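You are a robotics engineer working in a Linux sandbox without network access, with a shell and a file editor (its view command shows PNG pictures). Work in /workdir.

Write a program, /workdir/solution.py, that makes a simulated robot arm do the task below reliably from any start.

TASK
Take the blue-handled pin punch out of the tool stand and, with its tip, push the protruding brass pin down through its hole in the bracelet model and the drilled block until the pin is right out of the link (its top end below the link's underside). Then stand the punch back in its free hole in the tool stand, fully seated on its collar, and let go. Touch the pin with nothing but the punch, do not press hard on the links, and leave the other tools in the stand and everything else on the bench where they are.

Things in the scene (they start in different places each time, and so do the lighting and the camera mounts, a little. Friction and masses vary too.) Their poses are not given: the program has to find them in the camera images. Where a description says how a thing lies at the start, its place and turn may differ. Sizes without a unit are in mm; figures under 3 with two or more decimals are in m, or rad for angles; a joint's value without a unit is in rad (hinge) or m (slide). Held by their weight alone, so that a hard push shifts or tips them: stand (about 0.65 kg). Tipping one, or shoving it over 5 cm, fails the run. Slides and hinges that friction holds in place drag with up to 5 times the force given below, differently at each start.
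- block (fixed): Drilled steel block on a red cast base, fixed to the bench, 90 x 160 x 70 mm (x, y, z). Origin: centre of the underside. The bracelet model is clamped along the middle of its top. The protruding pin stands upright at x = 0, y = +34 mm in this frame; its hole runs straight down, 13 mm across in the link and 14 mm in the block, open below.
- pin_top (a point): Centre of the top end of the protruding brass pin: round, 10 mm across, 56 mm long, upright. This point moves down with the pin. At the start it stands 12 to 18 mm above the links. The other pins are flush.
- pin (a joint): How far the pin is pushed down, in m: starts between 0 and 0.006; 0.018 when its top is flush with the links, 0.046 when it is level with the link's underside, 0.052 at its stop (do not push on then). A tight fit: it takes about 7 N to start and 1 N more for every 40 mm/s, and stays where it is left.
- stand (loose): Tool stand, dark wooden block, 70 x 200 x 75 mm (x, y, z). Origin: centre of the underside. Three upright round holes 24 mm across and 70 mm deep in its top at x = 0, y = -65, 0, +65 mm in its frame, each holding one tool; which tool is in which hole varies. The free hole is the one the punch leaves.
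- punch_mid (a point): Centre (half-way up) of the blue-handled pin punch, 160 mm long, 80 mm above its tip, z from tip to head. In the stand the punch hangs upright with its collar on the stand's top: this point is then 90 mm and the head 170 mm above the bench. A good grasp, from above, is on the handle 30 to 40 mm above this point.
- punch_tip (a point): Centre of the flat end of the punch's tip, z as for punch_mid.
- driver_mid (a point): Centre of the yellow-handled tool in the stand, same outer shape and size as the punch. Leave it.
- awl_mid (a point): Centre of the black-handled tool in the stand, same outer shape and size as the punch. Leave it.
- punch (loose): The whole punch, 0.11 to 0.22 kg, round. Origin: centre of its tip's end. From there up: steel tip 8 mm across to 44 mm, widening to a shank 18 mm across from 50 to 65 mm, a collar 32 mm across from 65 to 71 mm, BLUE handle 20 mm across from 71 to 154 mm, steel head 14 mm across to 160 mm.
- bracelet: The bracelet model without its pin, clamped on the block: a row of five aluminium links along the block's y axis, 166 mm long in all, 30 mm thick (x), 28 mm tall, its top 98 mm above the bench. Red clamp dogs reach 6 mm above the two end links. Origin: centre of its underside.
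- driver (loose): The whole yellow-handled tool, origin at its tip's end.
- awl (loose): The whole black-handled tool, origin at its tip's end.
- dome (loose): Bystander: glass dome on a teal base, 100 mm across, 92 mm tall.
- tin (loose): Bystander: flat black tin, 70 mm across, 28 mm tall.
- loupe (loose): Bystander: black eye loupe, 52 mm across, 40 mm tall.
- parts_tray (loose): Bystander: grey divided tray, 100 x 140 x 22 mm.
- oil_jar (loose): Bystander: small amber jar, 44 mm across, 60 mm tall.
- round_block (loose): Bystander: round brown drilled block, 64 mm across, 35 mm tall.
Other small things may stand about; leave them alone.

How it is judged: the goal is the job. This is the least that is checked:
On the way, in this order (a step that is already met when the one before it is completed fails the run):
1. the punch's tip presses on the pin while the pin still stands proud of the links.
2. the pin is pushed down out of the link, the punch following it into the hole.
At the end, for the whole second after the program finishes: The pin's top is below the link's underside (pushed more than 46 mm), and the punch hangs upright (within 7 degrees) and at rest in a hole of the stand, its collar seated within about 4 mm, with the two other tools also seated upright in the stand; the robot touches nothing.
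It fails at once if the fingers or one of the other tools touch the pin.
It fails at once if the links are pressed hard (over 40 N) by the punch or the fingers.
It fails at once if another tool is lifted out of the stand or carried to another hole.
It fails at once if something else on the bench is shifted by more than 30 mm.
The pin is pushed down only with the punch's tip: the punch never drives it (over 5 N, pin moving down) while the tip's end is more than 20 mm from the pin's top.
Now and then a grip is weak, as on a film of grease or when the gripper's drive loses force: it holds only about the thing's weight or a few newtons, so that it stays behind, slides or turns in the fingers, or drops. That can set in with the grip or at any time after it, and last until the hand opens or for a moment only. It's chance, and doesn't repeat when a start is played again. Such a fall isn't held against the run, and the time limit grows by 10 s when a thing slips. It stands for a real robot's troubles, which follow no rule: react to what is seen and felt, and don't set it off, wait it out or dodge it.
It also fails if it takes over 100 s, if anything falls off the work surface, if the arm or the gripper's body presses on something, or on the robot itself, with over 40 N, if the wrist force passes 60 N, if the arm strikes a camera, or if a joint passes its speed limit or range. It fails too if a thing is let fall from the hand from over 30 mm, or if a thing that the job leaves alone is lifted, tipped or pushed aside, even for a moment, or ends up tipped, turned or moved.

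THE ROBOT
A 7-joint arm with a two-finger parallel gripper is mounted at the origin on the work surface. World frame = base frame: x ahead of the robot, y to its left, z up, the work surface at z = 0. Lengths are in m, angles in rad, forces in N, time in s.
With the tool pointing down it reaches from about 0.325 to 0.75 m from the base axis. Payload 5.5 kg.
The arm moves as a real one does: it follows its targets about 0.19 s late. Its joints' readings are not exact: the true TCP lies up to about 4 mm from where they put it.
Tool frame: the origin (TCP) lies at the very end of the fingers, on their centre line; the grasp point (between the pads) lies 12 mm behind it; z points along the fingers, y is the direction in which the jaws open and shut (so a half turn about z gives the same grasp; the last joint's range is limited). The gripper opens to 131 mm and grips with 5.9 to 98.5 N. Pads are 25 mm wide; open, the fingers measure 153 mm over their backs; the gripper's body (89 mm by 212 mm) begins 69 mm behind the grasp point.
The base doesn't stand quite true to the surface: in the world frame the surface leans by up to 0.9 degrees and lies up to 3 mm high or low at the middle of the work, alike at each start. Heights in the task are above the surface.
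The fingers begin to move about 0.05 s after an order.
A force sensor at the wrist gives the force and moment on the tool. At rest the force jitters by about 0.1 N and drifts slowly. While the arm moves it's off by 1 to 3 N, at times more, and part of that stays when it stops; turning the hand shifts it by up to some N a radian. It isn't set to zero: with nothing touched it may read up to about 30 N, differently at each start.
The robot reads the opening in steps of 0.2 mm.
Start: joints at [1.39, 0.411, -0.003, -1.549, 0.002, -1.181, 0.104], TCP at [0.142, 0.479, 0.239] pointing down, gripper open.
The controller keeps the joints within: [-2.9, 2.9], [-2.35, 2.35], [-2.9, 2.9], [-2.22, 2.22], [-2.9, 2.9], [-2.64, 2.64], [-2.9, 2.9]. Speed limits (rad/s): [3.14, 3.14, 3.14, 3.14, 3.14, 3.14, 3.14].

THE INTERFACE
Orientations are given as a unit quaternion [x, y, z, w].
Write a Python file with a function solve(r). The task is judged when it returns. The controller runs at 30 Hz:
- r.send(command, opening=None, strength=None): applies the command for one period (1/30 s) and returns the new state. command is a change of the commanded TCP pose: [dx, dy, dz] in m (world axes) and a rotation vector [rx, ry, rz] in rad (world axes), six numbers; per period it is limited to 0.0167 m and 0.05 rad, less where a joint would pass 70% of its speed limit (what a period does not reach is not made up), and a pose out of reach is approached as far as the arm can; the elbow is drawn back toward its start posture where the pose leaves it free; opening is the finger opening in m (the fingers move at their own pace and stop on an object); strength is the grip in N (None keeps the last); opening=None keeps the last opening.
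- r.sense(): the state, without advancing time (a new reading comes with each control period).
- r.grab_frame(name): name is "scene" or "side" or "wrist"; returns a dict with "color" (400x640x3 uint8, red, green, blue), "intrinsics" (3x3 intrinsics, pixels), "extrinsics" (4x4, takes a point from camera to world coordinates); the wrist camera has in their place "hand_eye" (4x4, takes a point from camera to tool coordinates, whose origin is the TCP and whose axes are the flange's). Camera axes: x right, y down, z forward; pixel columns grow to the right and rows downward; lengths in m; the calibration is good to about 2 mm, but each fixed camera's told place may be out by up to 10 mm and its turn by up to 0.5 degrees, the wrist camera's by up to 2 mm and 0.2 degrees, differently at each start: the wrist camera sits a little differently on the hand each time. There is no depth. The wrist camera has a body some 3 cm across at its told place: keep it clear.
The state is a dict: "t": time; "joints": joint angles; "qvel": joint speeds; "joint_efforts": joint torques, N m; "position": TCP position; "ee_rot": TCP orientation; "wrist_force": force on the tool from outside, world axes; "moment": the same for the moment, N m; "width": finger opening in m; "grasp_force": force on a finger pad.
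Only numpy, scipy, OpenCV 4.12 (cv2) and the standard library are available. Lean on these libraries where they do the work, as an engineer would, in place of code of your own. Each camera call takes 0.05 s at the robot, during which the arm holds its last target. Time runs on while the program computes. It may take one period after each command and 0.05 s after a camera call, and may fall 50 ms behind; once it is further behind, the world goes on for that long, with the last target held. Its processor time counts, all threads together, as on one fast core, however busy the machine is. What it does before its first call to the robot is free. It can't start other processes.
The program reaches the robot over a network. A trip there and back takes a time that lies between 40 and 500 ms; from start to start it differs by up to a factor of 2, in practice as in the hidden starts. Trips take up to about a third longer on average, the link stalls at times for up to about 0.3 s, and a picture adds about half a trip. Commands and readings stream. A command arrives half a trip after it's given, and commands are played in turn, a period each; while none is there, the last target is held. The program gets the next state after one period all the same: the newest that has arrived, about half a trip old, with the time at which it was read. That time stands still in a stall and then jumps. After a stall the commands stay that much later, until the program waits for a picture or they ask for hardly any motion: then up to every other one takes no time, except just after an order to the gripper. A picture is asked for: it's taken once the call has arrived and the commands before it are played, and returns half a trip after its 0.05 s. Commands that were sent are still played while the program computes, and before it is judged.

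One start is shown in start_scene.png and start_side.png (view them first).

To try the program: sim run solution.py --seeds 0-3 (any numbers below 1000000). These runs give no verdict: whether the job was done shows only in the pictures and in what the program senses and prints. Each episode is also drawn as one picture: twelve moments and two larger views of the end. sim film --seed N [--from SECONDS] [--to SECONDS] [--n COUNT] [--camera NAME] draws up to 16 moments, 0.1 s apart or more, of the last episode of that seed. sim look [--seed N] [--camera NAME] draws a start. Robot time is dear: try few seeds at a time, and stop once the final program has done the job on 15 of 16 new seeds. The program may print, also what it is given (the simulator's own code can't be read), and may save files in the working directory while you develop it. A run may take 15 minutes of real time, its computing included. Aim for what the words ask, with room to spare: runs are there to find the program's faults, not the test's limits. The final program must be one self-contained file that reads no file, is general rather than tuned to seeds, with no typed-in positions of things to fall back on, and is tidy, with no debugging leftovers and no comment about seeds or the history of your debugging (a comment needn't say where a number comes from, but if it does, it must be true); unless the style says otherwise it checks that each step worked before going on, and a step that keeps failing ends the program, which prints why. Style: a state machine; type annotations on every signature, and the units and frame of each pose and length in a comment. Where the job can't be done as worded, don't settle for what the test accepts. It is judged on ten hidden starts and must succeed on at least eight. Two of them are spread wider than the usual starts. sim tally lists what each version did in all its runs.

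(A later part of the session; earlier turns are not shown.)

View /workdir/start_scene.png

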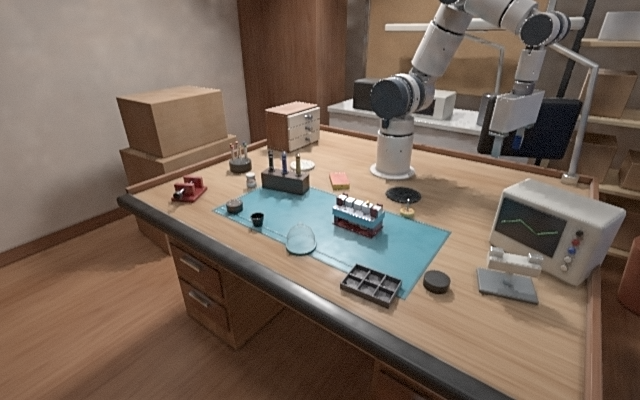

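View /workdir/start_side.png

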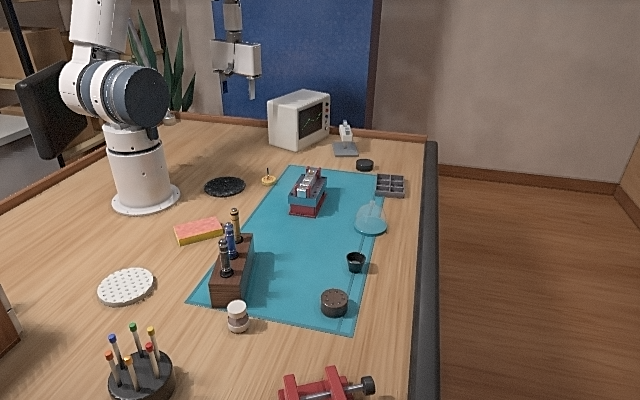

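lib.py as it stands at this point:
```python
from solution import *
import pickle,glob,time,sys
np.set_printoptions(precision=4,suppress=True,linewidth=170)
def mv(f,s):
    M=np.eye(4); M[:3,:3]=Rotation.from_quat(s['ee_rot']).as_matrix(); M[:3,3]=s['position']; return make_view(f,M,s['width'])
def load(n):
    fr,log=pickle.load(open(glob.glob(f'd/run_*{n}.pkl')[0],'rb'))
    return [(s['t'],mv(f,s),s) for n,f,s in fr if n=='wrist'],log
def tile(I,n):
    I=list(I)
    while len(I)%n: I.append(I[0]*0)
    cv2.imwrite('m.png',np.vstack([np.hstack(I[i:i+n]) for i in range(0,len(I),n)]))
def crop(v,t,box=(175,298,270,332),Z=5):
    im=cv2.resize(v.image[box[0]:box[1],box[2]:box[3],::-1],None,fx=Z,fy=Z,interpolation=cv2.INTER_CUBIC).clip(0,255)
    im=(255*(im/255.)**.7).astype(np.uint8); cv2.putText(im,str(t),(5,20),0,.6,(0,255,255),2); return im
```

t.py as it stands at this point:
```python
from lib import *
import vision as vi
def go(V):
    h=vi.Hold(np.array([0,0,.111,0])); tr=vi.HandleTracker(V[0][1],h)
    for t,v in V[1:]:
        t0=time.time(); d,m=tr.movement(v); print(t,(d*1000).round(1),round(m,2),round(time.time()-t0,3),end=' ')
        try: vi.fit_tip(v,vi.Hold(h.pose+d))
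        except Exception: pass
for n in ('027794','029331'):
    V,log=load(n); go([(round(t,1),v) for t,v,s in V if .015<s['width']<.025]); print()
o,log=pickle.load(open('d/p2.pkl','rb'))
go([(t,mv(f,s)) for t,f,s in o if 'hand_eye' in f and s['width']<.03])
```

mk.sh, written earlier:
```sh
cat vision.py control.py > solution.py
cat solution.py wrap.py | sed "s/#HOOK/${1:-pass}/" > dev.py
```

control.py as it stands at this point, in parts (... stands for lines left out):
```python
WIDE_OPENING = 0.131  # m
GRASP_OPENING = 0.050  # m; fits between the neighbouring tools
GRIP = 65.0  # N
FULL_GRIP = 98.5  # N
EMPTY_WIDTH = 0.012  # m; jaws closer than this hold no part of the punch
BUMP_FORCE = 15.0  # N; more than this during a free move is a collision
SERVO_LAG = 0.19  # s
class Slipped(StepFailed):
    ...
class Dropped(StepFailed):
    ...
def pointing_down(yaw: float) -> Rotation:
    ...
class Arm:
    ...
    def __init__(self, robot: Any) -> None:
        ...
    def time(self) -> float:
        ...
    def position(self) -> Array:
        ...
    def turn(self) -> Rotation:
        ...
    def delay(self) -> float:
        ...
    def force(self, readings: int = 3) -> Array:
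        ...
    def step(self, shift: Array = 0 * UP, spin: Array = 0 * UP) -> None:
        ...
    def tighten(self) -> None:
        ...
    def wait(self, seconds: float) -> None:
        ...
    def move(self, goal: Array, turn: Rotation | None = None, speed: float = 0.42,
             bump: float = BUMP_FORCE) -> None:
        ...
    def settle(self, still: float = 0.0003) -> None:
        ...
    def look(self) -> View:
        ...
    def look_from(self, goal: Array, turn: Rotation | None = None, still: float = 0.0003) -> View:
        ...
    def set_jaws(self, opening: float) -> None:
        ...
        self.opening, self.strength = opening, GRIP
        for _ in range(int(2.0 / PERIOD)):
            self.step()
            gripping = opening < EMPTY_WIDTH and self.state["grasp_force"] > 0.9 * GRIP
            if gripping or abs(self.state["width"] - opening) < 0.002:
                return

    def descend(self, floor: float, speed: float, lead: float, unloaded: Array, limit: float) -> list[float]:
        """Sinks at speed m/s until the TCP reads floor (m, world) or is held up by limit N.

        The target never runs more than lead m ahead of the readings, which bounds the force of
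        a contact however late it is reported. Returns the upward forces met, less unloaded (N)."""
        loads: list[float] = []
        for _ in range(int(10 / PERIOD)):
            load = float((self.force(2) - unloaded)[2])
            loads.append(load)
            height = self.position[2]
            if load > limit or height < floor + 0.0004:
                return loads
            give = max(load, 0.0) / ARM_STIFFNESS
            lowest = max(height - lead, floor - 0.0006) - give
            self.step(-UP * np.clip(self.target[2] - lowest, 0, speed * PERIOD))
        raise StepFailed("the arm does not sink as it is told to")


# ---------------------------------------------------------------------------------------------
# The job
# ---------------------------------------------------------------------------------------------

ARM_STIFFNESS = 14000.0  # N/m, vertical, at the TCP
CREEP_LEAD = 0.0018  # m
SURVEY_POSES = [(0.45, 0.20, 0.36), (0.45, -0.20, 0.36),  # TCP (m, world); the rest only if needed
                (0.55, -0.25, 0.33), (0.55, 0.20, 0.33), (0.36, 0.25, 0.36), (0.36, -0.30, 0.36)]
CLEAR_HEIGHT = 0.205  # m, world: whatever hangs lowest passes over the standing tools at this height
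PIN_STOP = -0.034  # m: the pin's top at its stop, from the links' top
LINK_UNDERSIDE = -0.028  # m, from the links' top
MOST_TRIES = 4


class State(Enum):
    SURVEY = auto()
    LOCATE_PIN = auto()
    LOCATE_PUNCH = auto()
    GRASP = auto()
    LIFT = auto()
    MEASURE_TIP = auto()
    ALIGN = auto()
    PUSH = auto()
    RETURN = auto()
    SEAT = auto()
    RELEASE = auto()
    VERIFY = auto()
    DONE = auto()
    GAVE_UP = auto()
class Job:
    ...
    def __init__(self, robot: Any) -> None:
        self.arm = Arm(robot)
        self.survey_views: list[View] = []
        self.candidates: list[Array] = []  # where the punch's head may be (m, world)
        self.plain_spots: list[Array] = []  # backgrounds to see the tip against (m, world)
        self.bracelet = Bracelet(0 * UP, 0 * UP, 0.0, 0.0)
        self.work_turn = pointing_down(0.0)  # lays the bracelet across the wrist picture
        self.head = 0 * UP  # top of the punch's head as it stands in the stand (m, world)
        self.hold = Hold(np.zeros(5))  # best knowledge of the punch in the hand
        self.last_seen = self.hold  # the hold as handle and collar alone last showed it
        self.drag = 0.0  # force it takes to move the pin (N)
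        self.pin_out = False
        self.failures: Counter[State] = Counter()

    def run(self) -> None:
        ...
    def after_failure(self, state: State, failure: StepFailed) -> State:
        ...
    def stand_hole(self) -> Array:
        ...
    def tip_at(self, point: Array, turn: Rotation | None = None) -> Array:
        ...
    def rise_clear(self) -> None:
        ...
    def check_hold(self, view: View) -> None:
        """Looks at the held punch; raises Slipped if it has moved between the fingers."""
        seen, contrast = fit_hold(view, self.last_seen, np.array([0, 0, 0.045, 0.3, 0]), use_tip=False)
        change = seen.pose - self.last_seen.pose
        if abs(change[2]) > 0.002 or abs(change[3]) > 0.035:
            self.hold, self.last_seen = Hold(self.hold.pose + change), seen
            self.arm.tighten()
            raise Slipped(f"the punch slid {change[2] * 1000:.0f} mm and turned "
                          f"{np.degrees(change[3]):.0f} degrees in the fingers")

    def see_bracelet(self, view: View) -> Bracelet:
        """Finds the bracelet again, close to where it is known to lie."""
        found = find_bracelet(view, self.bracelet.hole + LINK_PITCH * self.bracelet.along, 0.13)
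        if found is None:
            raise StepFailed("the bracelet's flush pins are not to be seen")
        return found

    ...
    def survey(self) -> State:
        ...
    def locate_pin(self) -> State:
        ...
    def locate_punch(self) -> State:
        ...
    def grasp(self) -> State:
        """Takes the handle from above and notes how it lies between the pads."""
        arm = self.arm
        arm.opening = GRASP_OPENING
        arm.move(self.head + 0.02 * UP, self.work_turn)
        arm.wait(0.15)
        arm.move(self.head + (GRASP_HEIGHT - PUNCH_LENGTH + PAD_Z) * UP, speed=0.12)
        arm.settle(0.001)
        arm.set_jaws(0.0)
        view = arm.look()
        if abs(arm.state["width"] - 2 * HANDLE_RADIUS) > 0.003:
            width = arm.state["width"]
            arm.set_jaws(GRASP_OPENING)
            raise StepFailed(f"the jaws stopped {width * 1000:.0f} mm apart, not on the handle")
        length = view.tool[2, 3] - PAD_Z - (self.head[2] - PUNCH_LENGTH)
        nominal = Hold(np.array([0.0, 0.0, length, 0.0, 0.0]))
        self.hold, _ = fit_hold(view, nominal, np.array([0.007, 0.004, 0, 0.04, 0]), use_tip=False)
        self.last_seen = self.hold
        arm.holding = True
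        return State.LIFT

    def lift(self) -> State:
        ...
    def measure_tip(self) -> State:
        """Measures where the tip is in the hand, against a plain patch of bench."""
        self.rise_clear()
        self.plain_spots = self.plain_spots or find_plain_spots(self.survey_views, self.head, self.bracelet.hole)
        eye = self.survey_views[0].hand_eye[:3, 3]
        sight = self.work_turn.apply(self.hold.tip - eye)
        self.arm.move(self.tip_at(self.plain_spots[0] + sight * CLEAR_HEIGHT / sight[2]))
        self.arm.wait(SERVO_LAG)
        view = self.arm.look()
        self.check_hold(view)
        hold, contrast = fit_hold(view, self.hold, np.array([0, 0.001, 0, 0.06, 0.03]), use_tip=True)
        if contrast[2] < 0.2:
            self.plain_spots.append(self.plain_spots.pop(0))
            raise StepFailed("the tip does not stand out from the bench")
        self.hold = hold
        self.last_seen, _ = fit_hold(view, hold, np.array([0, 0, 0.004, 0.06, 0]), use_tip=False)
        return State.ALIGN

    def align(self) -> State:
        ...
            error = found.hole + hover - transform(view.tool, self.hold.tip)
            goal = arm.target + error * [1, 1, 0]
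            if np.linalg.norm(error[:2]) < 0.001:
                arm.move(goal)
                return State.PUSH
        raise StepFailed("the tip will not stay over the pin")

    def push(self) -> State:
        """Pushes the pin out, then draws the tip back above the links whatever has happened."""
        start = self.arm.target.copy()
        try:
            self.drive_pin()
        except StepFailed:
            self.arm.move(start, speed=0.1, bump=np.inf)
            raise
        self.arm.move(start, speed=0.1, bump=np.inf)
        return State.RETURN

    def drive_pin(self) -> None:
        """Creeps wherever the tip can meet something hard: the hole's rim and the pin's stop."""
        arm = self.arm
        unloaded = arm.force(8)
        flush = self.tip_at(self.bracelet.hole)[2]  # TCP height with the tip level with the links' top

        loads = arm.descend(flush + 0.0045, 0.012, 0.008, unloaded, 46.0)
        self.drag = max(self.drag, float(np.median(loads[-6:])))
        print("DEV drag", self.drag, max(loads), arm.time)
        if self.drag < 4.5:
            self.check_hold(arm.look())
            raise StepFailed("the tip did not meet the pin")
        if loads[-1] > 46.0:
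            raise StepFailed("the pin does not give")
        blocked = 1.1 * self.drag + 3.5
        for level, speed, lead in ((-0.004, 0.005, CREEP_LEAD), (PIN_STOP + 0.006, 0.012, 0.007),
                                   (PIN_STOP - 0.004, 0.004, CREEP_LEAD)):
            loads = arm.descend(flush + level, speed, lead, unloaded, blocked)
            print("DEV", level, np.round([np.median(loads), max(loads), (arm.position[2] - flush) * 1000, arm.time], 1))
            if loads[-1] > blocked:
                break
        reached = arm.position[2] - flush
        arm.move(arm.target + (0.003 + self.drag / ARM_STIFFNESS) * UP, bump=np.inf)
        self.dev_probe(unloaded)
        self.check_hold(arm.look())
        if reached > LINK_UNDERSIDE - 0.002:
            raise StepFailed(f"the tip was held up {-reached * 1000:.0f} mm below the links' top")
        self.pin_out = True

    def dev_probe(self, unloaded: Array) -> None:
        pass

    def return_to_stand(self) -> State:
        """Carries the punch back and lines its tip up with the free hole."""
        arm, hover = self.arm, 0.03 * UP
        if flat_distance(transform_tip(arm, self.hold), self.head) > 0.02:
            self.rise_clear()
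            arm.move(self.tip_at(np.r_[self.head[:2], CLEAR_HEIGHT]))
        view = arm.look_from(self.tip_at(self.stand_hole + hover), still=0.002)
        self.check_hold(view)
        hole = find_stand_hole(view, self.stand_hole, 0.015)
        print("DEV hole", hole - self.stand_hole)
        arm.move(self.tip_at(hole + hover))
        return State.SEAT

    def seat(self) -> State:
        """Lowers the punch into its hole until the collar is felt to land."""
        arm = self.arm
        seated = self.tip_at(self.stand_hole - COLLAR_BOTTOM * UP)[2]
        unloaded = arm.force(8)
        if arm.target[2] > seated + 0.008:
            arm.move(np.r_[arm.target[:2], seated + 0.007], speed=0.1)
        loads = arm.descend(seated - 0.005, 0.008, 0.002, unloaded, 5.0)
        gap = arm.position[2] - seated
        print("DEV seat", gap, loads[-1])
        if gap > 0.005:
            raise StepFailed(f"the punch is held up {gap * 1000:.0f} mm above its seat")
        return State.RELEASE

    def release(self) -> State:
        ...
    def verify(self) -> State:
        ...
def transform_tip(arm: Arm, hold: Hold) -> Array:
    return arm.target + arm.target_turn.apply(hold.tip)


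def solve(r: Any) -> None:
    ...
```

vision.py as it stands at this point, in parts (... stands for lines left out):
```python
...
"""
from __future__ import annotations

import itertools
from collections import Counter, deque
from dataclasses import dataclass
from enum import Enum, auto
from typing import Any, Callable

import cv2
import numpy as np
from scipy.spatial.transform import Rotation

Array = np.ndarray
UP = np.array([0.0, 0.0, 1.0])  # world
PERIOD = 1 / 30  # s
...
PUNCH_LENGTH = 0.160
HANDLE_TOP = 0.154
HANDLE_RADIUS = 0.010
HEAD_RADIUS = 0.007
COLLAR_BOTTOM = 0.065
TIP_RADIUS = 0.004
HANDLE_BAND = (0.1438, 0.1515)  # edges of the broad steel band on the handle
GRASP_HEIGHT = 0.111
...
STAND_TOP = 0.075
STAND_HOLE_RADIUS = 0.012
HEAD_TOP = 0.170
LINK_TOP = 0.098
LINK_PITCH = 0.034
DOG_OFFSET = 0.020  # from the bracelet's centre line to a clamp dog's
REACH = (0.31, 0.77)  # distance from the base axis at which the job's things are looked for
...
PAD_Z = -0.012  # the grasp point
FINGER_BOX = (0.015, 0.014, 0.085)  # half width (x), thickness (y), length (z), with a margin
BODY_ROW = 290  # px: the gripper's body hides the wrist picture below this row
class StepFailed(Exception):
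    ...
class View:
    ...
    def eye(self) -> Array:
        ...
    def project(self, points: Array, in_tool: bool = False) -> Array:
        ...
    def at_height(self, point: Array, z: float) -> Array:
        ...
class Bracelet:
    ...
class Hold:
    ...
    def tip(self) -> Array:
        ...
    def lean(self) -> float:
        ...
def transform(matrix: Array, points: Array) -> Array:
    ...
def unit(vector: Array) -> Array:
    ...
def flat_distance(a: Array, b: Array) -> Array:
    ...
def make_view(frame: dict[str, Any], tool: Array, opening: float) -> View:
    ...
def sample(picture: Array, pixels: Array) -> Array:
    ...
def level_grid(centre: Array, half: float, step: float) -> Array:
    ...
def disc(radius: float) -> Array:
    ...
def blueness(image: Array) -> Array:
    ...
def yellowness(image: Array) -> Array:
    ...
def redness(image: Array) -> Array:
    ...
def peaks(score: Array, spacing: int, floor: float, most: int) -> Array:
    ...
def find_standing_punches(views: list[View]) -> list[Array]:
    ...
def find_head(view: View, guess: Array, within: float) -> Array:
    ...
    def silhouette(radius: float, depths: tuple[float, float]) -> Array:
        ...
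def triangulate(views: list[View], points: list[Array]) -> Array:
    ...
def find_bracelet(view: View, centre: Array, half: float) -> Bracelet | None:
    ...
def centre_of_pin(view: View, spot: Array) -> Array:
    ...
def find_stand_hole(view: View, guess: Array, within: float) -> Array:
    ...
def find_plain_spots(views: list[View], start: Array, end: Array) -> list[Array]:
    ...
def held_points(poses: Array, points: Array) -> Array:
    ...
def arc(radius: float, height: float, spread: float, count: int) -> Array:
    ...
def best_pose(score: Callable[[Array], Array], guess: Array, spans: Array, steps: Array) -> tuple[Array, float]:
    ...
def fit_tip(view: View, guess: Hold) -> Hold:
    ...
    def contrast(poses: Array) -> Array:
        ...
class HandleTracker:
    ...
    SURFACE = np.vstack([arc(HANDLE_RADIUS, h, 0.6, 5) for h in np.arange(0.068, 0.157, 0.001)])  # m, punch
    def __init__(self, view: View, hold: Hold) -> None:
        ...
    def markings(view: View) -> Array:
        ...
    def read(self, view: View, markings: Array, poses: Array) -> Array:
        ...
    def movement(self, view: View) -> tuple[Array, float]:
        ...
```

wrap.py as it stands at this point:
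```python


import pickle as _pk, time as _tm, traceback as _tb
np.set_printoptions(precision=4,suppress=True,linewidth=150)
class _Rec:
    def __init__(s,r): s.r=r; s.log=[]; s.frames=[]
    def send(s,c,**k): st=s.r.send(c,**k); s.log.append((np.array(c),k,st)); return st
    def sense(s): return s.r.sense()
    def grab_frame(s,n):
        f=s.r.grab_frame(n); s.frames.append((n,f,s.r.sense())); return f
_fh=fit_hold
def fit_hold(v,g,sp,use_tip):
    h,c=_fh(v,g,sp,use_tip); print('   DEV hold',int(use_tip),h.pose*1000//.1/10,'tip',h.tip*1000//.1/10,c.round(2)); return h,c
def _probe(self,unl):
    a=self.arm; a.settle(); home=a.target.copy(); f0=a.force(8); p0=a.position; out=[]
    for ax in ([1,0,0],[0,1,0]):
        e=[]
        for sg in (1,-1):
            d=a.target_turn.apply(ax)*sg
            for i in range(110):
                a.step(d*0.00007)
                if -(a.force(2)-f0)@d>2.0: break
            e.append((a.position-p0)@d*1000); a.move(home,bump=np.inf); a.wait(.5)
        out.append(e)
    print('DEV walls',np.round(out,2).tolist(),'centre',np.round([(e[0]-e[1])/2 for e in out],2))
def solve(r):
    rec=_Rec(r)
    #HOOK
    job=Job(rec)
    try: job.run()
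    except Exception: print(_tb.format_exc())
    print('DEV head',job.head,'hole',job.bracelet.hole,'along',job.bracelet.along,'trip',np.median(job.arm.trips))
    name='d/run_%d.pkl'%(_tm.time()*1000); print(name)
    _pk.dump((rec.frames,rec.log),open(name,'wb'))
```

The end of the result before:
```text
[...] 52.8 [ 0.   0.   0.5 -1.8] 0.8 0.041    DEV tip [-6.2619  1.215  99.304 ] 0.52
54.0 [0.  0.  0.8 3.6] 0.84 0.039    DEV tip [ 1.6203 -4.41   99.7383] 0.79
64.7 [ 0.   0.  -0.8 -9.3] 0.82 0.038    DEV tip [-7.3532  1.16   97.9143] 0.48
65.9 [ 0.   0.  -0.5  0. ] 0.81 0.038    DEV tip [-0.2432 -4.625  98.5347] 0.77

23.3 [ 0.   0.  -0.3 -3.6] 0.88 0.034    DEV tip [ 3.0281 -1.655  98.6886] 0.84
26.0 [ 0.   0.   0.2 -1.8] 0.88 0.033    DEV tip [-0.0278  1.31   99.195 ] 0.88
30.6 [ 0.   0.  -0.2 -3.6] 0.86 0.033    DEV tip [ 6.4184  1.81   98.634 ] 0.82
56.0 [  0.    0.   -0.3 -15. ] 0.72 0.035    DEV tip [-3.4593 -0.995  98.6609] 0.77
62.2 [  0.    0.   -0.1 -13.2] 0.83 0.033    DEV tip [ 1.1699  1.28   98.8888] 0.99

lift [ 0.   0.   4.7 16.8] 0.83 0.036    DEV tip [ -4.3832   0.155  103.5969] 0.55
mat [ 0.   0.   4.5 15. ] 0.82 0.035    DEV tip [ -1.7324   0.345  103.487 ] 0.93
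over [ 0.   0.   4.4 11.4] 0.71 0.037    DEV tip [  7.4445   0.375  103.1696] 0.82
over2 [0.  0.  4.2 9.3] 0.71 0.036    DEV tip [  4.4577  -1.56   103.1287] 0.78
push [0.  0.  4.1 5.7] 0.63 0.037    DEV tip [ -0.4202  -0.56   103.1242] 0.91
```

```bash
cd /workdir; python3 - <<'E'
s=open('control.py').read()
def between(a,b,new):
    global s
    i=s.index(a); j=s.index(b,i); s=s[:i]+new+s[j:]
between('    def descend(','# -----','''    def sink(self, floor: float, speed: Callable[[float], float]) -> Iterator[tuple[float, float]]:
        """Sinks the TCP to height floor (m, world), yielding its height and the upward force (N).

        speed gives m/s for the height the arm will have once the commands under way have played.
        The caller stops the descent by leaving the loop."""
        unloaded = self.force(8)
        under_way: deque[float] = deque(maxlen=int(round(self.delay / PERIOD)))
        news, arrived = 0, 0
        for _ in range(int(20 / PERIOD)):
            coming, before = self.position[2] - sum(under_way), self.time
            drop = float(np.clip((coming - floor) / 3, 0, speed(coming) * PERIOD)) if news < 3 else 0.0
            under_way.append(drop)
            self.step(-drop * UP)
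            news = 0 if self.time > before else news + 1  # periods without a fresh reading
            yield self.position[2], float((self.force(2) - unloaded)[2])
            if self.position[2] < floor + 0.0005:
                return
        raise StepFailed("the arm does not sink as it is told to")


'''.replace("news, arrived = 0, 0","silence = 0  # periods without a fresh reading").replace("news < 3","silence < 3").replace("news = 0 if self.time > before else news + 1  # periods without a fresh reading","silence = 0 if self.time > before else silence + 1"))
s=s.replace('''ARM_STIFFNESS = 14000.0  # N/m, vertical, at the TCP
CREEP_LEAD = 0.0018  # m
''','''CREEP = 0.002  # m: how far the arm may go on after a hard contact before it is felt
''')
s=s.replace('''        self.hold = Hold(np.zeros(5))  # best knowledge of the punch in the hand
        self.last_seen = self.hold  # the hold as handle and collar alone last showed it
''','''        self.hold = Hold(np.zeros(4))  # best knowledge of the punch in the hand
        self.tracker: HandleTracker | None = None
        self.moved = np.zeros(4)  # the punch's movement in the hand that hold already includes
        self.pin_level = 0.012  # the pin's top is at least this far above the links' top (m)
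''')
between('        seen, contrast = fit_hold(view, self.last_seen','    def see_bracelet','''        moved, match = self.tracker.movement(view)
        print("   DEV moved", (moved * 1000).round(1), round(match, 2))
        change = moved - self.moved
        if match < 0.35:
            self.arm.tighten()
            raise Slipped("the handle no longer looks as it did at the grasp")
        if abs(change[2]) > 0.002 or abs(change[3]) > 0.025:
            self.hold, self.moved = Hold(self.hold.pose + change), moved
            self.arm.tighten()
            raise Slipped(f"the punch slid {change[2] * 1000:.0f} mm and turned "
                          f"{np.degrees(change[3]):.0f} degrees in the fingers")

''')
between('        nominal = Hold(','        arm.holding = True','''        self.hold, self.moved = Hold(np.array([0.0, 0.0, length, 0.0])), np.zeros(4)
        self.tracker = HandleTracker(view, self.hold)
''')
between('        hold, contrast = fit_hold(view, self.hold','        return State.ALIGN','''        try:
            self.hold = fit_tip(view, self.hold)
        except StepFailed:
            self.plain_spots.append(self.plain_spots.pop(0))
            raise
''')
between('    def push(self)','    def dev_probe','''    def push(self) -> State:
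        """Pushes the pin out, draws the tip back, and checks that the punch did not give instead."""
        arm = self.arm
        start = arm.target.copy()
        try:
            reached = self.drive_pin()
            self.dev_probe(start)
        finally:
            if arm.holding:
                arm.move(start, speed=0.1, bump=np.inf)
        self.check_hold(arm.look())
        if reached > LINK_UNDERSIDE - 0.002:
            raise StepFailed(f"the push ended with the tip {reached * 1000:.0f} mm from the links' top")
        self.pin_out = True
        return State.RETURN

    def drive_pin(self) -> float:
        """Sinks the tip while the force is the pin's drag. Returns its level from the links' top (m)."""
        flush = self.tip_at(self.bracelet.hole)[2]  # TCP height with the tip level with the links' top

        def speed(height: float) -> float:
            """Creeps wherever the tip can meet something hard: the hole's rim and the pin's stop."""
            level = height - flush
            return CREEP / self.arm.delay if -0.003 < level < 0.003 or level < PIN_STOP + 0.005 else 0.014

        level, proud = np.inf, []
        for height, load in self.arm.sink(flush + PIN_GOAL, speed):
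            level = height - flush
            self.dev.append((level, load, transform_tip(self.arm, self.hold), self.arm.time))
            if 0.005 < level < self.pin_level - 0.002:
                proud.append(load)
                self.drag = float(np.median(proud))
            limit = 1.1 * self.drag + 4.0 if level < 0.005 else MOST_PUSH
            slack = level < self.pin_level - 0.004 and load < max(0.5 * self.drag, 4.0)
            if load > limit or slack:
                break
        print("   DEV end", round(level * 1000, 1), round(load, 1), "drag", round(self.drag, 1))
        self.pin_level = min(self.pin_level, level)
        return level

''')
s=s.replace("def dev_probe(self, unloaded: Array)","dev = []\n    def dev_probe(self, start: Array)")
s=s.replace("MOST_TRIES = 4","PIN_GOAL = -0.032\nMOST_PUSH = 46.0  # N\nMOST_TRIES = 4")
between('        unloaded = arm.force(8)\n        if arm.target[2] > seated','        gap = arm','''        if arm.target[2] > seated + 0.008:
            arm.move(np.r_[arm.target[:2], seated + 0.006], speed=0.12)
        for _, load in arm.sink(seated - 0.004, lambda _: CREEP / arm.delay):
            if load > 4.0:
                break
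''')
s=s.replace('print("DEV seat", gap, loads[-1])','print("   DEV seat", gap, load)')
s=s.replace("return arm.target + arm.target_turn.apply(hold.tip)","return arm.position + arm.turn.apply(hold.tip)")
s=s.replace("if flat_distance(transform_tip(arm, self.hold), self.head) > 0.02:","if flat_distance(arm.target + arm.target_turn.apply(self.hold.tip), self.head) > 0.02:")
open('control.py','w').write(s)
s=open('vision.py').read().replace("Any, Callable","Any, Callable, Iterator");open('vision.py','w').write(s)
s=open('wrap.py').read()
between('_fh=','def solve','''def _probe(self,start):
    a=self.arm; D=self.dev; rim=min(D,key=lambda d:abs(d[0]))[2]; end=D[-1][2]
    fl=self.tip_at(self.bracelet.hole)[2]
    for h,l in a.sink(fl-0.04,lambda h:0.003):
        if l>3.5: break
    print('   DEV stop at',round((h-fl)*1000,1))
    a.move(np.r_[a.target[:2],fl-0.006],speed=.1,bump=np.inf); a.settle(); home=a.target.copy(); f0=a.force(8); out=[]
    for ax in ([1,0,0],[0,1,0]):
        e=[]
        for sg in (1,-1):
            d=a.target_turn.apply(ax)*sg
            for i in range(110):
                a.step(d*0.0001)
                if -(a.force(2)-f0)@d>1.2: break
            e.append((transform_tip(a,self.hold)-rim)@d*1000); a.move(home,bump=np.inf); a.wait(.6)
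        out.append(e)
    print('   DEV walls',np.round(out,2).tolist(),'centre',np.round([(e[0]-e[1])/2 for e in out],2),'drift',(a.target_turn.inv().apply(end-rim)*1000).round(1))
''')
s=s.replace("job=Job(rec)","job=Job(rec); job.dev=[]")
open('wrap.py','w').write(s)
E
sh mk.sh "Job.dev_probe=_probe"; sim run dev.py --seeds 3-6
```

```text
seed 3: ran (72.49 s, 0.21 s of it while the program computed)
  peaks (forces smoothed over 0.04 s; joint_speed as a share of its limit): {'wrist_N': 23.53, 'joint_speed': 0.3}
  printed:
      0.0 s  SURVEY
      5.5 s  LOCATE_PIN
      8.3 s  LOCATE_PUNCH
     14.5 s  GRASP
     17.8 s  LIFT
     18.0 s  LIFT failed: the grip has fallen to 28 N
     18.0 s  SEAT
       DEV seat -0.0035773514953048036 3.6802562230696947
     20.8 s  RELEASE
     21.5 s  VERIFY
    DEV verify [ 0.    -0.001  0.   ]
     23.4 s  GRASP
     26.6 s  LIFT
     26.6 s  LIFT failed: the grip has fallen to 17 N
     26.6 s  SEAT
       DEV seat -0.0036633482744744816 1.6672187060526082
     27.8 s  RELEASE
     28.5 s  VERIFY
    DEV verify [-0.0007 -0.0007  0.    ]
     30.4 s  GRASP
     33.5 s  LIFT
       DEV moved [0.  0.  0.  1.8] 0.96
     34.5 s  MEASURE_TIP
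       DEV moved [ 0.   0.  -0.1  0. ] 0.78
       DEV tip [ 1.5045  0.5    99.8522] 0.92
     37.3 s  ALIGN
       DEV moved [ 0.   0.  -0.1  0. ] 0.69
     41.8 s  PUSH
       DEV end -31.6 11.6 drag 12.1
       DEV stop at -33.4
       DEV walls [[2.0, 4.5], [3.43, 3.02]] centre [-1.25  0.21] drift [ 0.5  0.3 31.7]
       DEV moved [ 0.   0.  -0.1  5.7] 0.7
     60.7 s  RETURN
       DEV moved [0.  0.  0.3 9.3] 0.92
    DEV hole [ 0.001  -0.0025  0.    ]
     65.1 s  SEAT
       DEV seat -1.2612508246745424e-05 5.37990401679521
     68.3 s  RELEASE
     69.1 s  VERIFY
    DEV verify [ 0.     -0.0025  0.    ]
     71.0 s  DONE
    DEV head [0.4697 0.2529 0.1715] hole [ 0.4765 -0.1299  0.103 ] along [-0.1891 -0.9819  0.    ] trip 0.20553333333333323
    d/run_1799223271617.pkl
seed 4: ran (60.03 s, 0.22 s of it while the program computed)
  peaks (forces smoothed over 0.04 s; joint_speed as a share of its limit): {'wrist_N': 24.47, 'joint_speed': 0.31}
  printed:
      0.0 s  SURVEY
      5.8 s  LOCATE_PIN
      9.9 s  LOCATE_PUNCH
     17.0 s  GRASP
     20.3 s  LIFT
       DEV moved [0.  0.  0.4 3.9] 0.86
     21.3 s  MEASURE_TIP
       DEV moved [0.  0.  0.3 1.8] 0.81
       DEV tip [ 0.9068  0.375  99.943 ] 0.97
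     23.9 s  ALIGN
       DEV moved [0.  0.  0.5 5.7] 0.84
     27.9 s  PUSH
       DEV end -31.6 11.7 drag 11.8
       DEV stop at -34.2
       DEV walls [[2.43, 3.18], [2.67, 3.75]] centre [-0.37 -0.54] drift [ 0.3  0.1 31.6]
       DEV moved [0.  0.  0.4 3.9] 0.82
     47.6 s  RETURN
       DEV moved [0.  0.  0.2 0. ] 0.85
    DEV hole [-0.0035 -0.001   0.    ]
     52.6 s  SEAT
       DEV seat -8.678045950784308e-05 5.36236543295278
     55.9 s  RELEASE
     56.7 s  VERIFY
    DEV verify [-0.004  -0.0017  0.    ]
     58.6 s  DONE
    DEV head [ 0.5197 -0.3413  0.1759] hole [0.5122 0.143  0.0976] along [-0.1781 -0.984  -0.    ] trip 0.21666666666666667
    d/run_1799223245902.pkl
seed 5: ran (69.58 s, 0.31 s of it while the program computed)
  peaks (forces smoothed over 0.04 s; joint_speed as a share of its limit): {'wrist_N': 22.89, 'joint_speed': 0.29}
  printed:
      0.0 s  SURVEY
      6.1 s  LOCATE_PIN
      9.3 s  LOCATE_PUNCH
     16.1 s  GRASP
     19.9 s  LIFT
     19.9 s  LIFT failed: the grip has fallen to 10 N
     19.9 s  SEAT
       DEV seat -0.0035420939327893003 0.7331054483785702
     21.6 s  RELEASE
     22.5 s  VERIFY
    DEV verify [-0.0002 -0.0005  0.    ]
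     24.8 s  GRASP
     28.5 s  LIFT
       DEV moved [0.  0.  0.1 1.8] 0.87
     29.8 s  MEASURE_TIP
       DEV moved [0.  0.  0.6 3.6] 0.72
       DEV tip [ 0.5878  1.155  98.9062] 0.96
     32.8 s  ALIGN
       DEV moved [0.  0.  0.7 5.7] 0.72
     36.5 s  PUSH
       DEV end -31.5 11.6 drag 11.9
       DEV stop at -33.0
       DEV walls [[0.9, 4.87], [3.57, 2.96]] centre [-1.99  0.31] drift [ 1.1  1.9 31.6]
       DEV moved [ 0.   0.   1.5 18.6] 0.64
     56.3 s  RETURN
       DEV moved [0.  0.  0.6 9.3] 0.76
    DEV hole [-0.002  -0.0025  0.    ]
     61.1 s  SEAT
       DEV seat -1.9962093106576373e-05 4.593995149218732
     64.8 s  RELEASE
     65.7 s  VERIFY
    DEV verify [-0.0018 -0.0017  0.    ]
     68.0 s  DONE
    DEV head [0.5634 0.253  0.1714] hole [ 0.6411 -0.1347  0.1034] along [-0.2592 -0.9658  0.    ] trip 0.3555333333333294
    d/run_1799223264877.pkl
seed 6: ran (63.52 s, 0.26 s of it while the program computed)
  peaks (forces smoothed over 0.04 s; joint_speed as a share of its limit): {'wrist_N': 22.43, 'joint_speed': 0.29}
  printed:
      0.0 s  SURVEY
      6.0 s  LOCATE_PIN
      9.7 s  LOCATE_PUNCH
     17.3 s  GRASP
     20.9 s  LIFT
       DEV moved [ 0.   0.  -0.1 -1.8] 0.86
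     22.1 s  MEASURE_TIP
       DEV moved [0.  0.  0.1 0. ] 0.8
       DEV tip [-0.0333  0.935  98.9172] 0.96
     24.6 s  ALIGN
       DEV moved [0.  0.  0.5 5.7] 0.79
       DEV moved [0.  0.  0.3 3.9] 0.79
     30.6 s  PUSH
       DEV end -31.6 11.7 drag 12.2
       DEV stop at -33.8
       DEV walls [[2.73, 3.12], [3.55, 2.94]] centre [-0.2   0.31] drift [ 0.3  0.1 31.7]
       DEV moved [0.  0.  0.4 1.8] 0.79
     50.7 s  RETURN
       DEV moved [ 0.   0.   0.1 -1.8] 0.82
    DEV hole [-0.002  -0.0015  0.    ]
     55.9 s  SEAT
       DEV seat -5.985577663690511e-05 4.104349513470016
     59.2 s  RELEASE
     60.0 s  VERIFY
    DEV verify [-0.002  -0.0018  0.    ]
     62.0 s  DONE
    DEV head [ 0.4625 -0.2157  0.1768] hole [0.5172 0.3136 0.0991] along [-0.0869 -0.9962  0.    ] trip 0.2583333333333322
    d/run_1799223252369.pkl
seed 3 drawn, picture: /workdir/pics/film_8_3.png
seed 4 drawn, picture: /workdir/pics/film_8_4.png
seed 5 drawn, picture: /workdir/pics/film_8_5.png
seed 6 drawn, picture: /workdir/pics/film_8_6.png
4 run
```

```bash
cd /workdir; cat > t.py <<'E'
from lib import *
I=[]
for n,tp,tip,hole in (('264877',36.5,[.59,1.15,98.9],[.6411,-.1347,.1034]),('271617',41.8,[1.5,.5,99.85],[.4765,-.1299,.103]),('252369',30.6,[0,.93,98.9],[.5172,.3136,.0991])):
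    V,log=load(n); tip=np.array(tip)/1000
    t,v,s=[x for x in V if x[0]<tp][-1]
    b=find_bracelet(v,np.array(hole),.15); Rv=v.tool[:3,:3]
    print(n,t,'err',((b.hole-transform(v.tool,tip))@Rv*1000).round(2),'top',b.top, 'hole',b.hole)
    for c,k,s in log[::9]:
        if tp-2<s['t']<tp+7.5:
            R_=Rotation.from_quat(s['ee_rot']); p=s['position']+R_.apply(tip)
            print(round(s['t'],1),((p-b.hole)@Rv*1000).round(2),((R_*Rotation.from_matrix(Rv).inv()).as_rotvec()@Rv*1000).round(1),(s['wrist_force']@Rv).round(1),(s['moment']@Rv).round(2))
    W=[x for x in V if .015<x[2]['width']<.025 and tp-7<x[0]<tp]
    for t,v,s in (W[0],W[-1]):
        im=crop(v,round(t,1),(178,222,283,325),12)
        for p in v.project(tip+arc(.004,0,3.14,24)*[1,1,0],True): cv2.circle(im,tuple(((p-[283,178]+.5)*12).astype(int)),2,(0,255,255),-1)
        I.append(im)
tile(I[::2]+I[1::2],3)
E
python3 t.py
```

View /workdir/m.png

```text
264877 36.175 err [-0.38 -0.08 23.87] top 0.10445092015720675 hole [ 0.6419 -0.135   0.1034]
34.7 [  1.56   1.95 -37.26] [0.2 4.9 2.1] [ 6.4 11.7  5.3] [-0.84  0.42 -0.06]
35.0 [  1.62   0.34 -26.03] [ 0.3  3.2 -0.2] [ 6.4 11.5  4.3] [-0.83  0.47 -0.07]
35.3 [  0.9    0.05 -24.33] [ 0.2  1.  -0.9] [ 6.5 11.8  4.1] [-0.84  0.48 -0.07]
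36.2 [  0.37   0.08 -23.87] [-0.  -0.   0.1] [ 6.6 11.7  4.1] [-0.84  0.47 -0.04]
36.6 [  0.61  -0.61 -23.82] [ 0.2  0.2 -1.4] [ 6.5 11.8  4. ] [-0.86  0.47 -0.06]
36.9 [  0.48  -0.84 -23.68] [ 0.3 -0.1 -1.6] [ 6.3 12.   4.1] [-0.86  0.45 -0.06]
37.1 [  0.4   -0.63 -22.11] [ 0.5  0.2 -1.4] [ 6.3 11.8  4.4] [-0.84  0.45 -0.05]
37.5 [  1.07  -1.3  -18.81] [ 1.2  2.1 -2.5] [ 5.2 11.7 -6. ] [-0.69  0.32 -0.07]
37.8 [  1.49  -1.31 -18.  ] [ 1.2  3.2 -2.7] [ 4.1 11.7 -8.1] [-0.78 -0.27 -0.07]
38.1 [  1.55  -1.29 -14.36] [ 1.3  3.1 -2.9] [ 4.3 11.  -7.8] [-0.71 -0.27 -0.07]
38.4 [  1.63  -1.18 -10.73] [ 1.3  3.1 -2.8] [ 4.5 10.8 -7.9] [-0.45 -0.3  -0.07]
38.7 [ 1.97 -0.86 -6.23] [ 1.1  3.7 -2.6] [ 4.2 10.2 -8.1] [-0.23 -0.23 -0.07]
38.9 [ 2.27 -0.49 -2.92] [ 0.9  4.2 -2.2] [ 4.6  9.9 -8. ] [-0.14 -0.11 -0.08]
39.2 [ 2.46 -0.15 -0.12] [ 0.7  4.5 -2. ] [ 5.   9.9 -8.1] [-0.09 -0.01 -0.06]
39.5 [ 2.55 -0.01  1.  ] [ 0.7  4.6 -1.8] [ 5.1  9.5 -8. ] [-0.06  0.01 -0.08]
39.9 [2.64 0.15 2.15] [ 0.5  4.8 -1.7] [ 5.1  9.5 -7.9] [-0.08  0.03 -0.05]
40.1 [2.73 0.34 3.17] [ 0.4  5.  -1.5] [ 5.2  9.6 -8. ] [-0.05  0.06 -0.06]
40.5 [2.96 0.82 6.6 ] [ 0.1  5.3 -1.1] [ 5.2  9.8 -8.3] [-0.02  0.13 -0.07]
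40.8 [ 3.19  1.42 10.73] [-0.3  5.7 -0.6] [ 5.7  9.4 -8.2] [-0.05  0.17 -0.07]
41.1 [ 3.27  1.47 15.01] [-0.8  5.8 -1. ] [ 5.5  9.6 -8.4] [-0.03  0.19 -0.05]
41.4 [ 3.34  1.54 18.85] [-1.1  5.9 -1.2] [ 5.5  9.4 -8.4] [-0.01  0.19 -0.05]
41.7 [ 3.45  1.72 23.25] [-1.5  6.  -1.4] [ 5.7  9.5 -7.8] [-0.01  0.22 -0.06]
41.9 [ 3.49  1.71 27.09] [-1.3  6.1 -1.2] [ 5.7  9.5 -8.3] [-0.09  0.24 -0.05]
42.2 [ 3.51  1.72 31.18] [-1.3  6.1 -1.2] [ 5.9  9.8 -7.7] [-0.14  0.33 -0.07]
42.6 [ 3.55  1.73 32.84] [-1.3  6.1 -1.1] [ 5.7  9.8 -9. ] [-0.11  0.29 -0.06]
42.9 [ 3.77  1.77 32.94] [-1.5  6.8 -1. ] [  4.1   9.3 -14.1] [ 0.02 -0.18 -0.09]
43.1 [ 3.98  1.82 33.03] [-1.7  7.4 -1. ] [  2.9   9.  -18.9] [ 0.17 -0.54 -0.07]
43.5 [ 2.71  2.17 32.94] [-2.6  4.2 -1. ] [ 8.8  9.9 -8. ] [-0.37  1.17 -0.07]
43.8 [-0.33  2.83 11.24] [-4.2 -1.5  1.1] [ 6.3 11.5  3.1] [-0.82  0.47 -0.05]
271617 41.4417 err [ 0.28 -0.61 24.9 ] top 0.10370522806684918 hole [ 0.4775 -0.1302  0.103 ]
39.9 [ -0.57  -0.79 -24.43] [ 0.8 -1.  -1.8] [ 5.1 -0.6  0.6] [-0.03  0.1  -0.01]
40.2 [ -0.82   0.44 -23.91] [ 0.1 -2.1 -0.1] [ 5.1 -0.6  0.7] [-0.02  0.09 -0.01]
40.5 [ -1.03   0.63 -23.45] [-0.1 -3.1  0. ] [ 5.3 -0.5  0.6] [-0.02  0.11 -0.02]
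40.8 [ -0.5    0.62 -24.64] [-0.  -0.8  0. ] [ 5.  -0.8  0.5] [-0.02  0.09 -0.03]
41.5 [ -0.28   0.61 -24.91] [ 0. -0.  0.] [ 5.1 -0.8  0.8] [-0.01  0.1  -0.  ]
41.8 [ -0.29   0.6  -24.9 ] [-0. -0.  0.] [ 5.1 -0.8  0.7] [-0.03  0.09 -0.02]
42.1 [ -0.01  -0.01 -24.81] [ 0.   0.  -0.2] [ 5.3 -0.8  0.5] [-0.02  0.09 -0.02]
42.4 [  0.63   0.05 -22.87] [0.1 3.  0.1] [ 5.3 -1.1  0.7] [-0.02  0.09 -0.02]
42.7 [  0.36  -0.03 -17.68] [ 0.1  1.7 -0. ] [ 5.4 -1.   0.8] [-0.02  0.08 -0.01]
43.0 [  0.73   0.12 -14.13] [-0.2  2.1  0. ] [  3.2  -1.7 -10.9] [ 0.4  -0.52 -0.02]
43.3 [ 0.78  0.16 -9.96] [-0.3  2.2  0. ] [  3.3  -1.9 -11.5] [ 0.42 -0.51 -0.01]
43.6 [ 0.84  0.16 -5.78] [-0.5  2.2 -0.1] [  3.7  -1.5 -11.4] [ 0.29 -0.51 -0.01]
44.0 [ 0.86  0.21 -2.26] [-0.4  2.1  0.1] [  3.6  -2.  -11. ] [ 0.44 -0.46 -0.03]
44.2 [ 0.88  0.26 -0.72] [-0.3  2.3  0.3] [  3.5  -2.5 -11.2] [ 0.56 -0.45 -0.01]
44.5 [0.9  0.18 0.84] [-0.3  2.2  0. ] [  3.3  -1.7 -11.1] [ 0.31 -0.46 -0.03]
44.9 [0.92 0.19 2.37] [-0.3  2.2 -0. ] [  3.6  -1.6 -11. ] [ 0.29 -0.46 -0.02]
45.1 [0.97 0.21 5.35] [-0.4  2.3  0. ] [  3.9  -1.8 -10.9] [ 0.32 -0.47 -0.03]
45.5 [1.03 0.26 9.65] [-0.5  2.3  0.1] [  3.6  -2.3 -11.6] [ 0.39 -0.46 -0.01]
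45.7 [ 1.09  0.3  13.63] [-0.7  2.3  0.1] [  3.5  -1.9 -11.5] [ 0.44 -0.47 -0.03]
46.0 [ 1.16  0.34 18.09] [-0.8  2.2  0.1] [  3.8  -2.3 -11.5] [ 0.5  -0.48 -0.01]
46.3 [ 1.23  0.39 22.19] [-1.   2.2  0.1] [  3.4  -2.7 -11.4] [ 0.58 -0.48 -0.04]
46.6 [ 1.29  0.43 26.3 ] [-1.2  2.2  0.2] [  3.4  -2.4 -11.5] [ 0.63 -0.48 -0.01]
46.9 [ 1.33  0.46 29.68] [-1.3  2.1  0.2] [  3.8  -2.8 -11.1] [ 0.68 -0.46  0.  ]
47.2 [ 1.37  0.48 31.19] [-1.3  2.1  0.2] [  3.7  -2.9 -11.2] [ 0.71 -0.48 -0.01]
47.5 [ 1.37  0.49 31.98] [-1.4  2.   0.2] [  3.6  -2.9 -10.9] [ 0.72 -0.48 -0.03]
47.8 [ 1.39  0.49 32.48] [-1.4  2.   0.2] [  3.7  -2.8 -11.1] [ 0.72 -0.48 -0.03]
48.1 [ 1.43  0.52 33.3 ] [-1.5  2.1  0.2] [  3.1  -3.1 -12.5] [ 0.77 -0.54 -0.02]
48.4 [ 1.84  0.62 33.42] [-1.6  2.9  0.2] [  2.2  -3.8 -20.6] [ 0.97 -1.    0.01]
48.7 [ 1.8   0.64 33.45] [-1.7  2.6  0.1] [  3.6  -3.5 -20.9] [ 0.97 -0.39 -0.02]
49.0 [-1.56  0.46 13.87] [-0.9 -3.9  0.3] [ 5.5 -0.8  0.6] [-0.03  0.1  -0.01]
252369 30.3667 err [ 0.08 -0.2  24.03] top 0.10004803384355887 hole [0.5183 0.3135 0.0991]
29.3 [  1.04   1.03 -24.03] [ 0.6  0.6 -1. ] [ -6.6 -13.4  -0.5] [ 0.31 -0.19  0.51]
29.6 [  0.63   0.84 -24.05] [ 0.2  0.3 -1.3] [ -6.4 -13.5  -0.5] [ 0.32 -0.2   0.49]
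29.8 [ -0.05   0.16 -24.03] [ 0.1  0.1 -1.8] [ -6.4 -13.4  -0.5] [ 0.32 -0.21  0.48]
30.6 [ -0.08   0.19 -24.04] [ 0.   0.  -0.6] [ -6.5 -13.5  -0.6] [ 0.33 -0.2   0.49]
30.8 [ -0.05   0.18 -24.05] [ 0.   0.  -0.8] [ -6.4 -13.6  -0.5] [ 0.32 -0.21  0.51]
31.2 [ -0.31   0.47 -23.31] [-1.  -1.  -0.8] [ -6.5 -13.5  -0.5] [ 0.32 -0.21  0.51]
31.5 [  1.21  -0.84 -20.9 ] [ 1.6  1.8 -0.6] [ -6.8 -13.6  -0.8] [ 0.32 -0.2   0.51]
31.8 [  0.39  -0.13 -15.84] [ 0.2  0.5 -1. ] [ -7.7 -13.   -6.9] [ 0.22 -0.51  0.48]
32.1 [  0.89  -0.29 -13.01] [ 0.9  2.1 -0.9] [ -8.7 -13.3 -13. ] [ 0.15 -0.93  0.5 ]
32.4 [ 0.92 -0.29 -8.67] [ 0.8  2.1 -0.9] [ -8.9 -12.9 -13.1] [ 0.14 -0.92  0.49]
32.7 [ 0.95 -0.29 -4.7 ] [ 0.8  2.1 -0.9] [ -8.2 -13.1 -12.6] [ 0.13 -0.89  0.5 ]
33.0 [ 0.96 -0.28 -1.82] [ 0.8  2.  -0.9] [ -8.3 -13.1 -12.4] [ 0.15 -0.84  0.49]
33.3 [ 0.97 -0.28 -0.57] [ 0.8  2.1 -0.9] [ -8.5 -13.1 -12.4] [ 0.12 -0.84  0.49]
33.6 [ 0.98 -0.28  0.69] [ 0.8  2.1 -0.9] [ -8.4 -13.  -12.6] [ 0.11 -0.86  0.49]
33.9 [ 0.99 -0.28  1.91] [ 0.8  2.1 -0.9] [ -8.2 -12.7 -12.8] [ 0.08 -0.84  0.48]
34.2 [ 1.03 -0.29  3.47] [ 0.8  2.2 -0.9] [ -8.4 -12.7 -12.7] [ 0.06 -0.87  0.5 ]
34.5 [ 1.05 -0.28  7.42] [ 0.7  2.2 -0.9] [ -8.2 -13.2 -12.6] [ 0.07 -0.81  0.5 ]
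34.8 [ 1.08 -0.28 11.74] [ 0.7  2.2 -0.9] [ -8.5 -12.7 -12.2] [ 0.06 -0.83  0.49]
35.1 [ 1.11 -0.28 15.83] [ 0.7  2.2 -0.9] [ -8.3 -12.7 -12.9] [ 0.06 -0.82  0.5 ]
35.4 [ 1.15 -0.28 20.04] [ 0.6  2.2 -0.9] [ -8.4 -12.8 -12.5] [ 0.05 -0.78  0.49]
35.6 [ 1.18 -0.27 24.01] [ 0.6  2.3 -0.9] [ -8.1 -12.5 -12.5] [ 0.01 -0.76  0.47]
36.0 [ 1.21 -0.27 28.45] [ 0.6  2.3 -0.9] [ -8.1 -12.8 -12.4] [ 0.02 -0.74  0.49]
36.2 [ 1.22 -0.26 30.51] [ 0.5  2.3 -0.9] [ -8.1 -12.6 -12.5] [ 0.02 -0.72  0.48]
36.6 [ 1.23 -0.26 31.85] [ 0.5  2.3 -0.9] [ -8.1 -12.7 -12.3] [ 0.   -0.71  0.48]
36.9 [ 1.23 -0.27 32.16] [ 0.5  2.3 -0.9] [ -7.9 -12.6 -12.1] [-0.  -0.7  0.5]
37.1 [ 1.23 -0.27 32.81] [ 0.5  2.3 -0.9] [ -8.  -12.4 -12.3] [ 0.01 -0.7   0.49]
37.5 [ 1.28 -0.27 33.7 ] [ 0.5  2.3 -0.9] [ -8.2 -12.1 -13.4] [-0.04 -0.76  0.49]
37.8 [ 1.62 -0.32 33.79] [ 0.7  3.1 -0.8] [ -9.2 -12.  -18.7] [-0.14 -1.1   0.49]
38.1 [ 2.09 -0.36 33.86] [ 0.9  4.1 -0.8] [ -9.5 -11.8 -23. ] [-0.21 -1.26  0.47]
```

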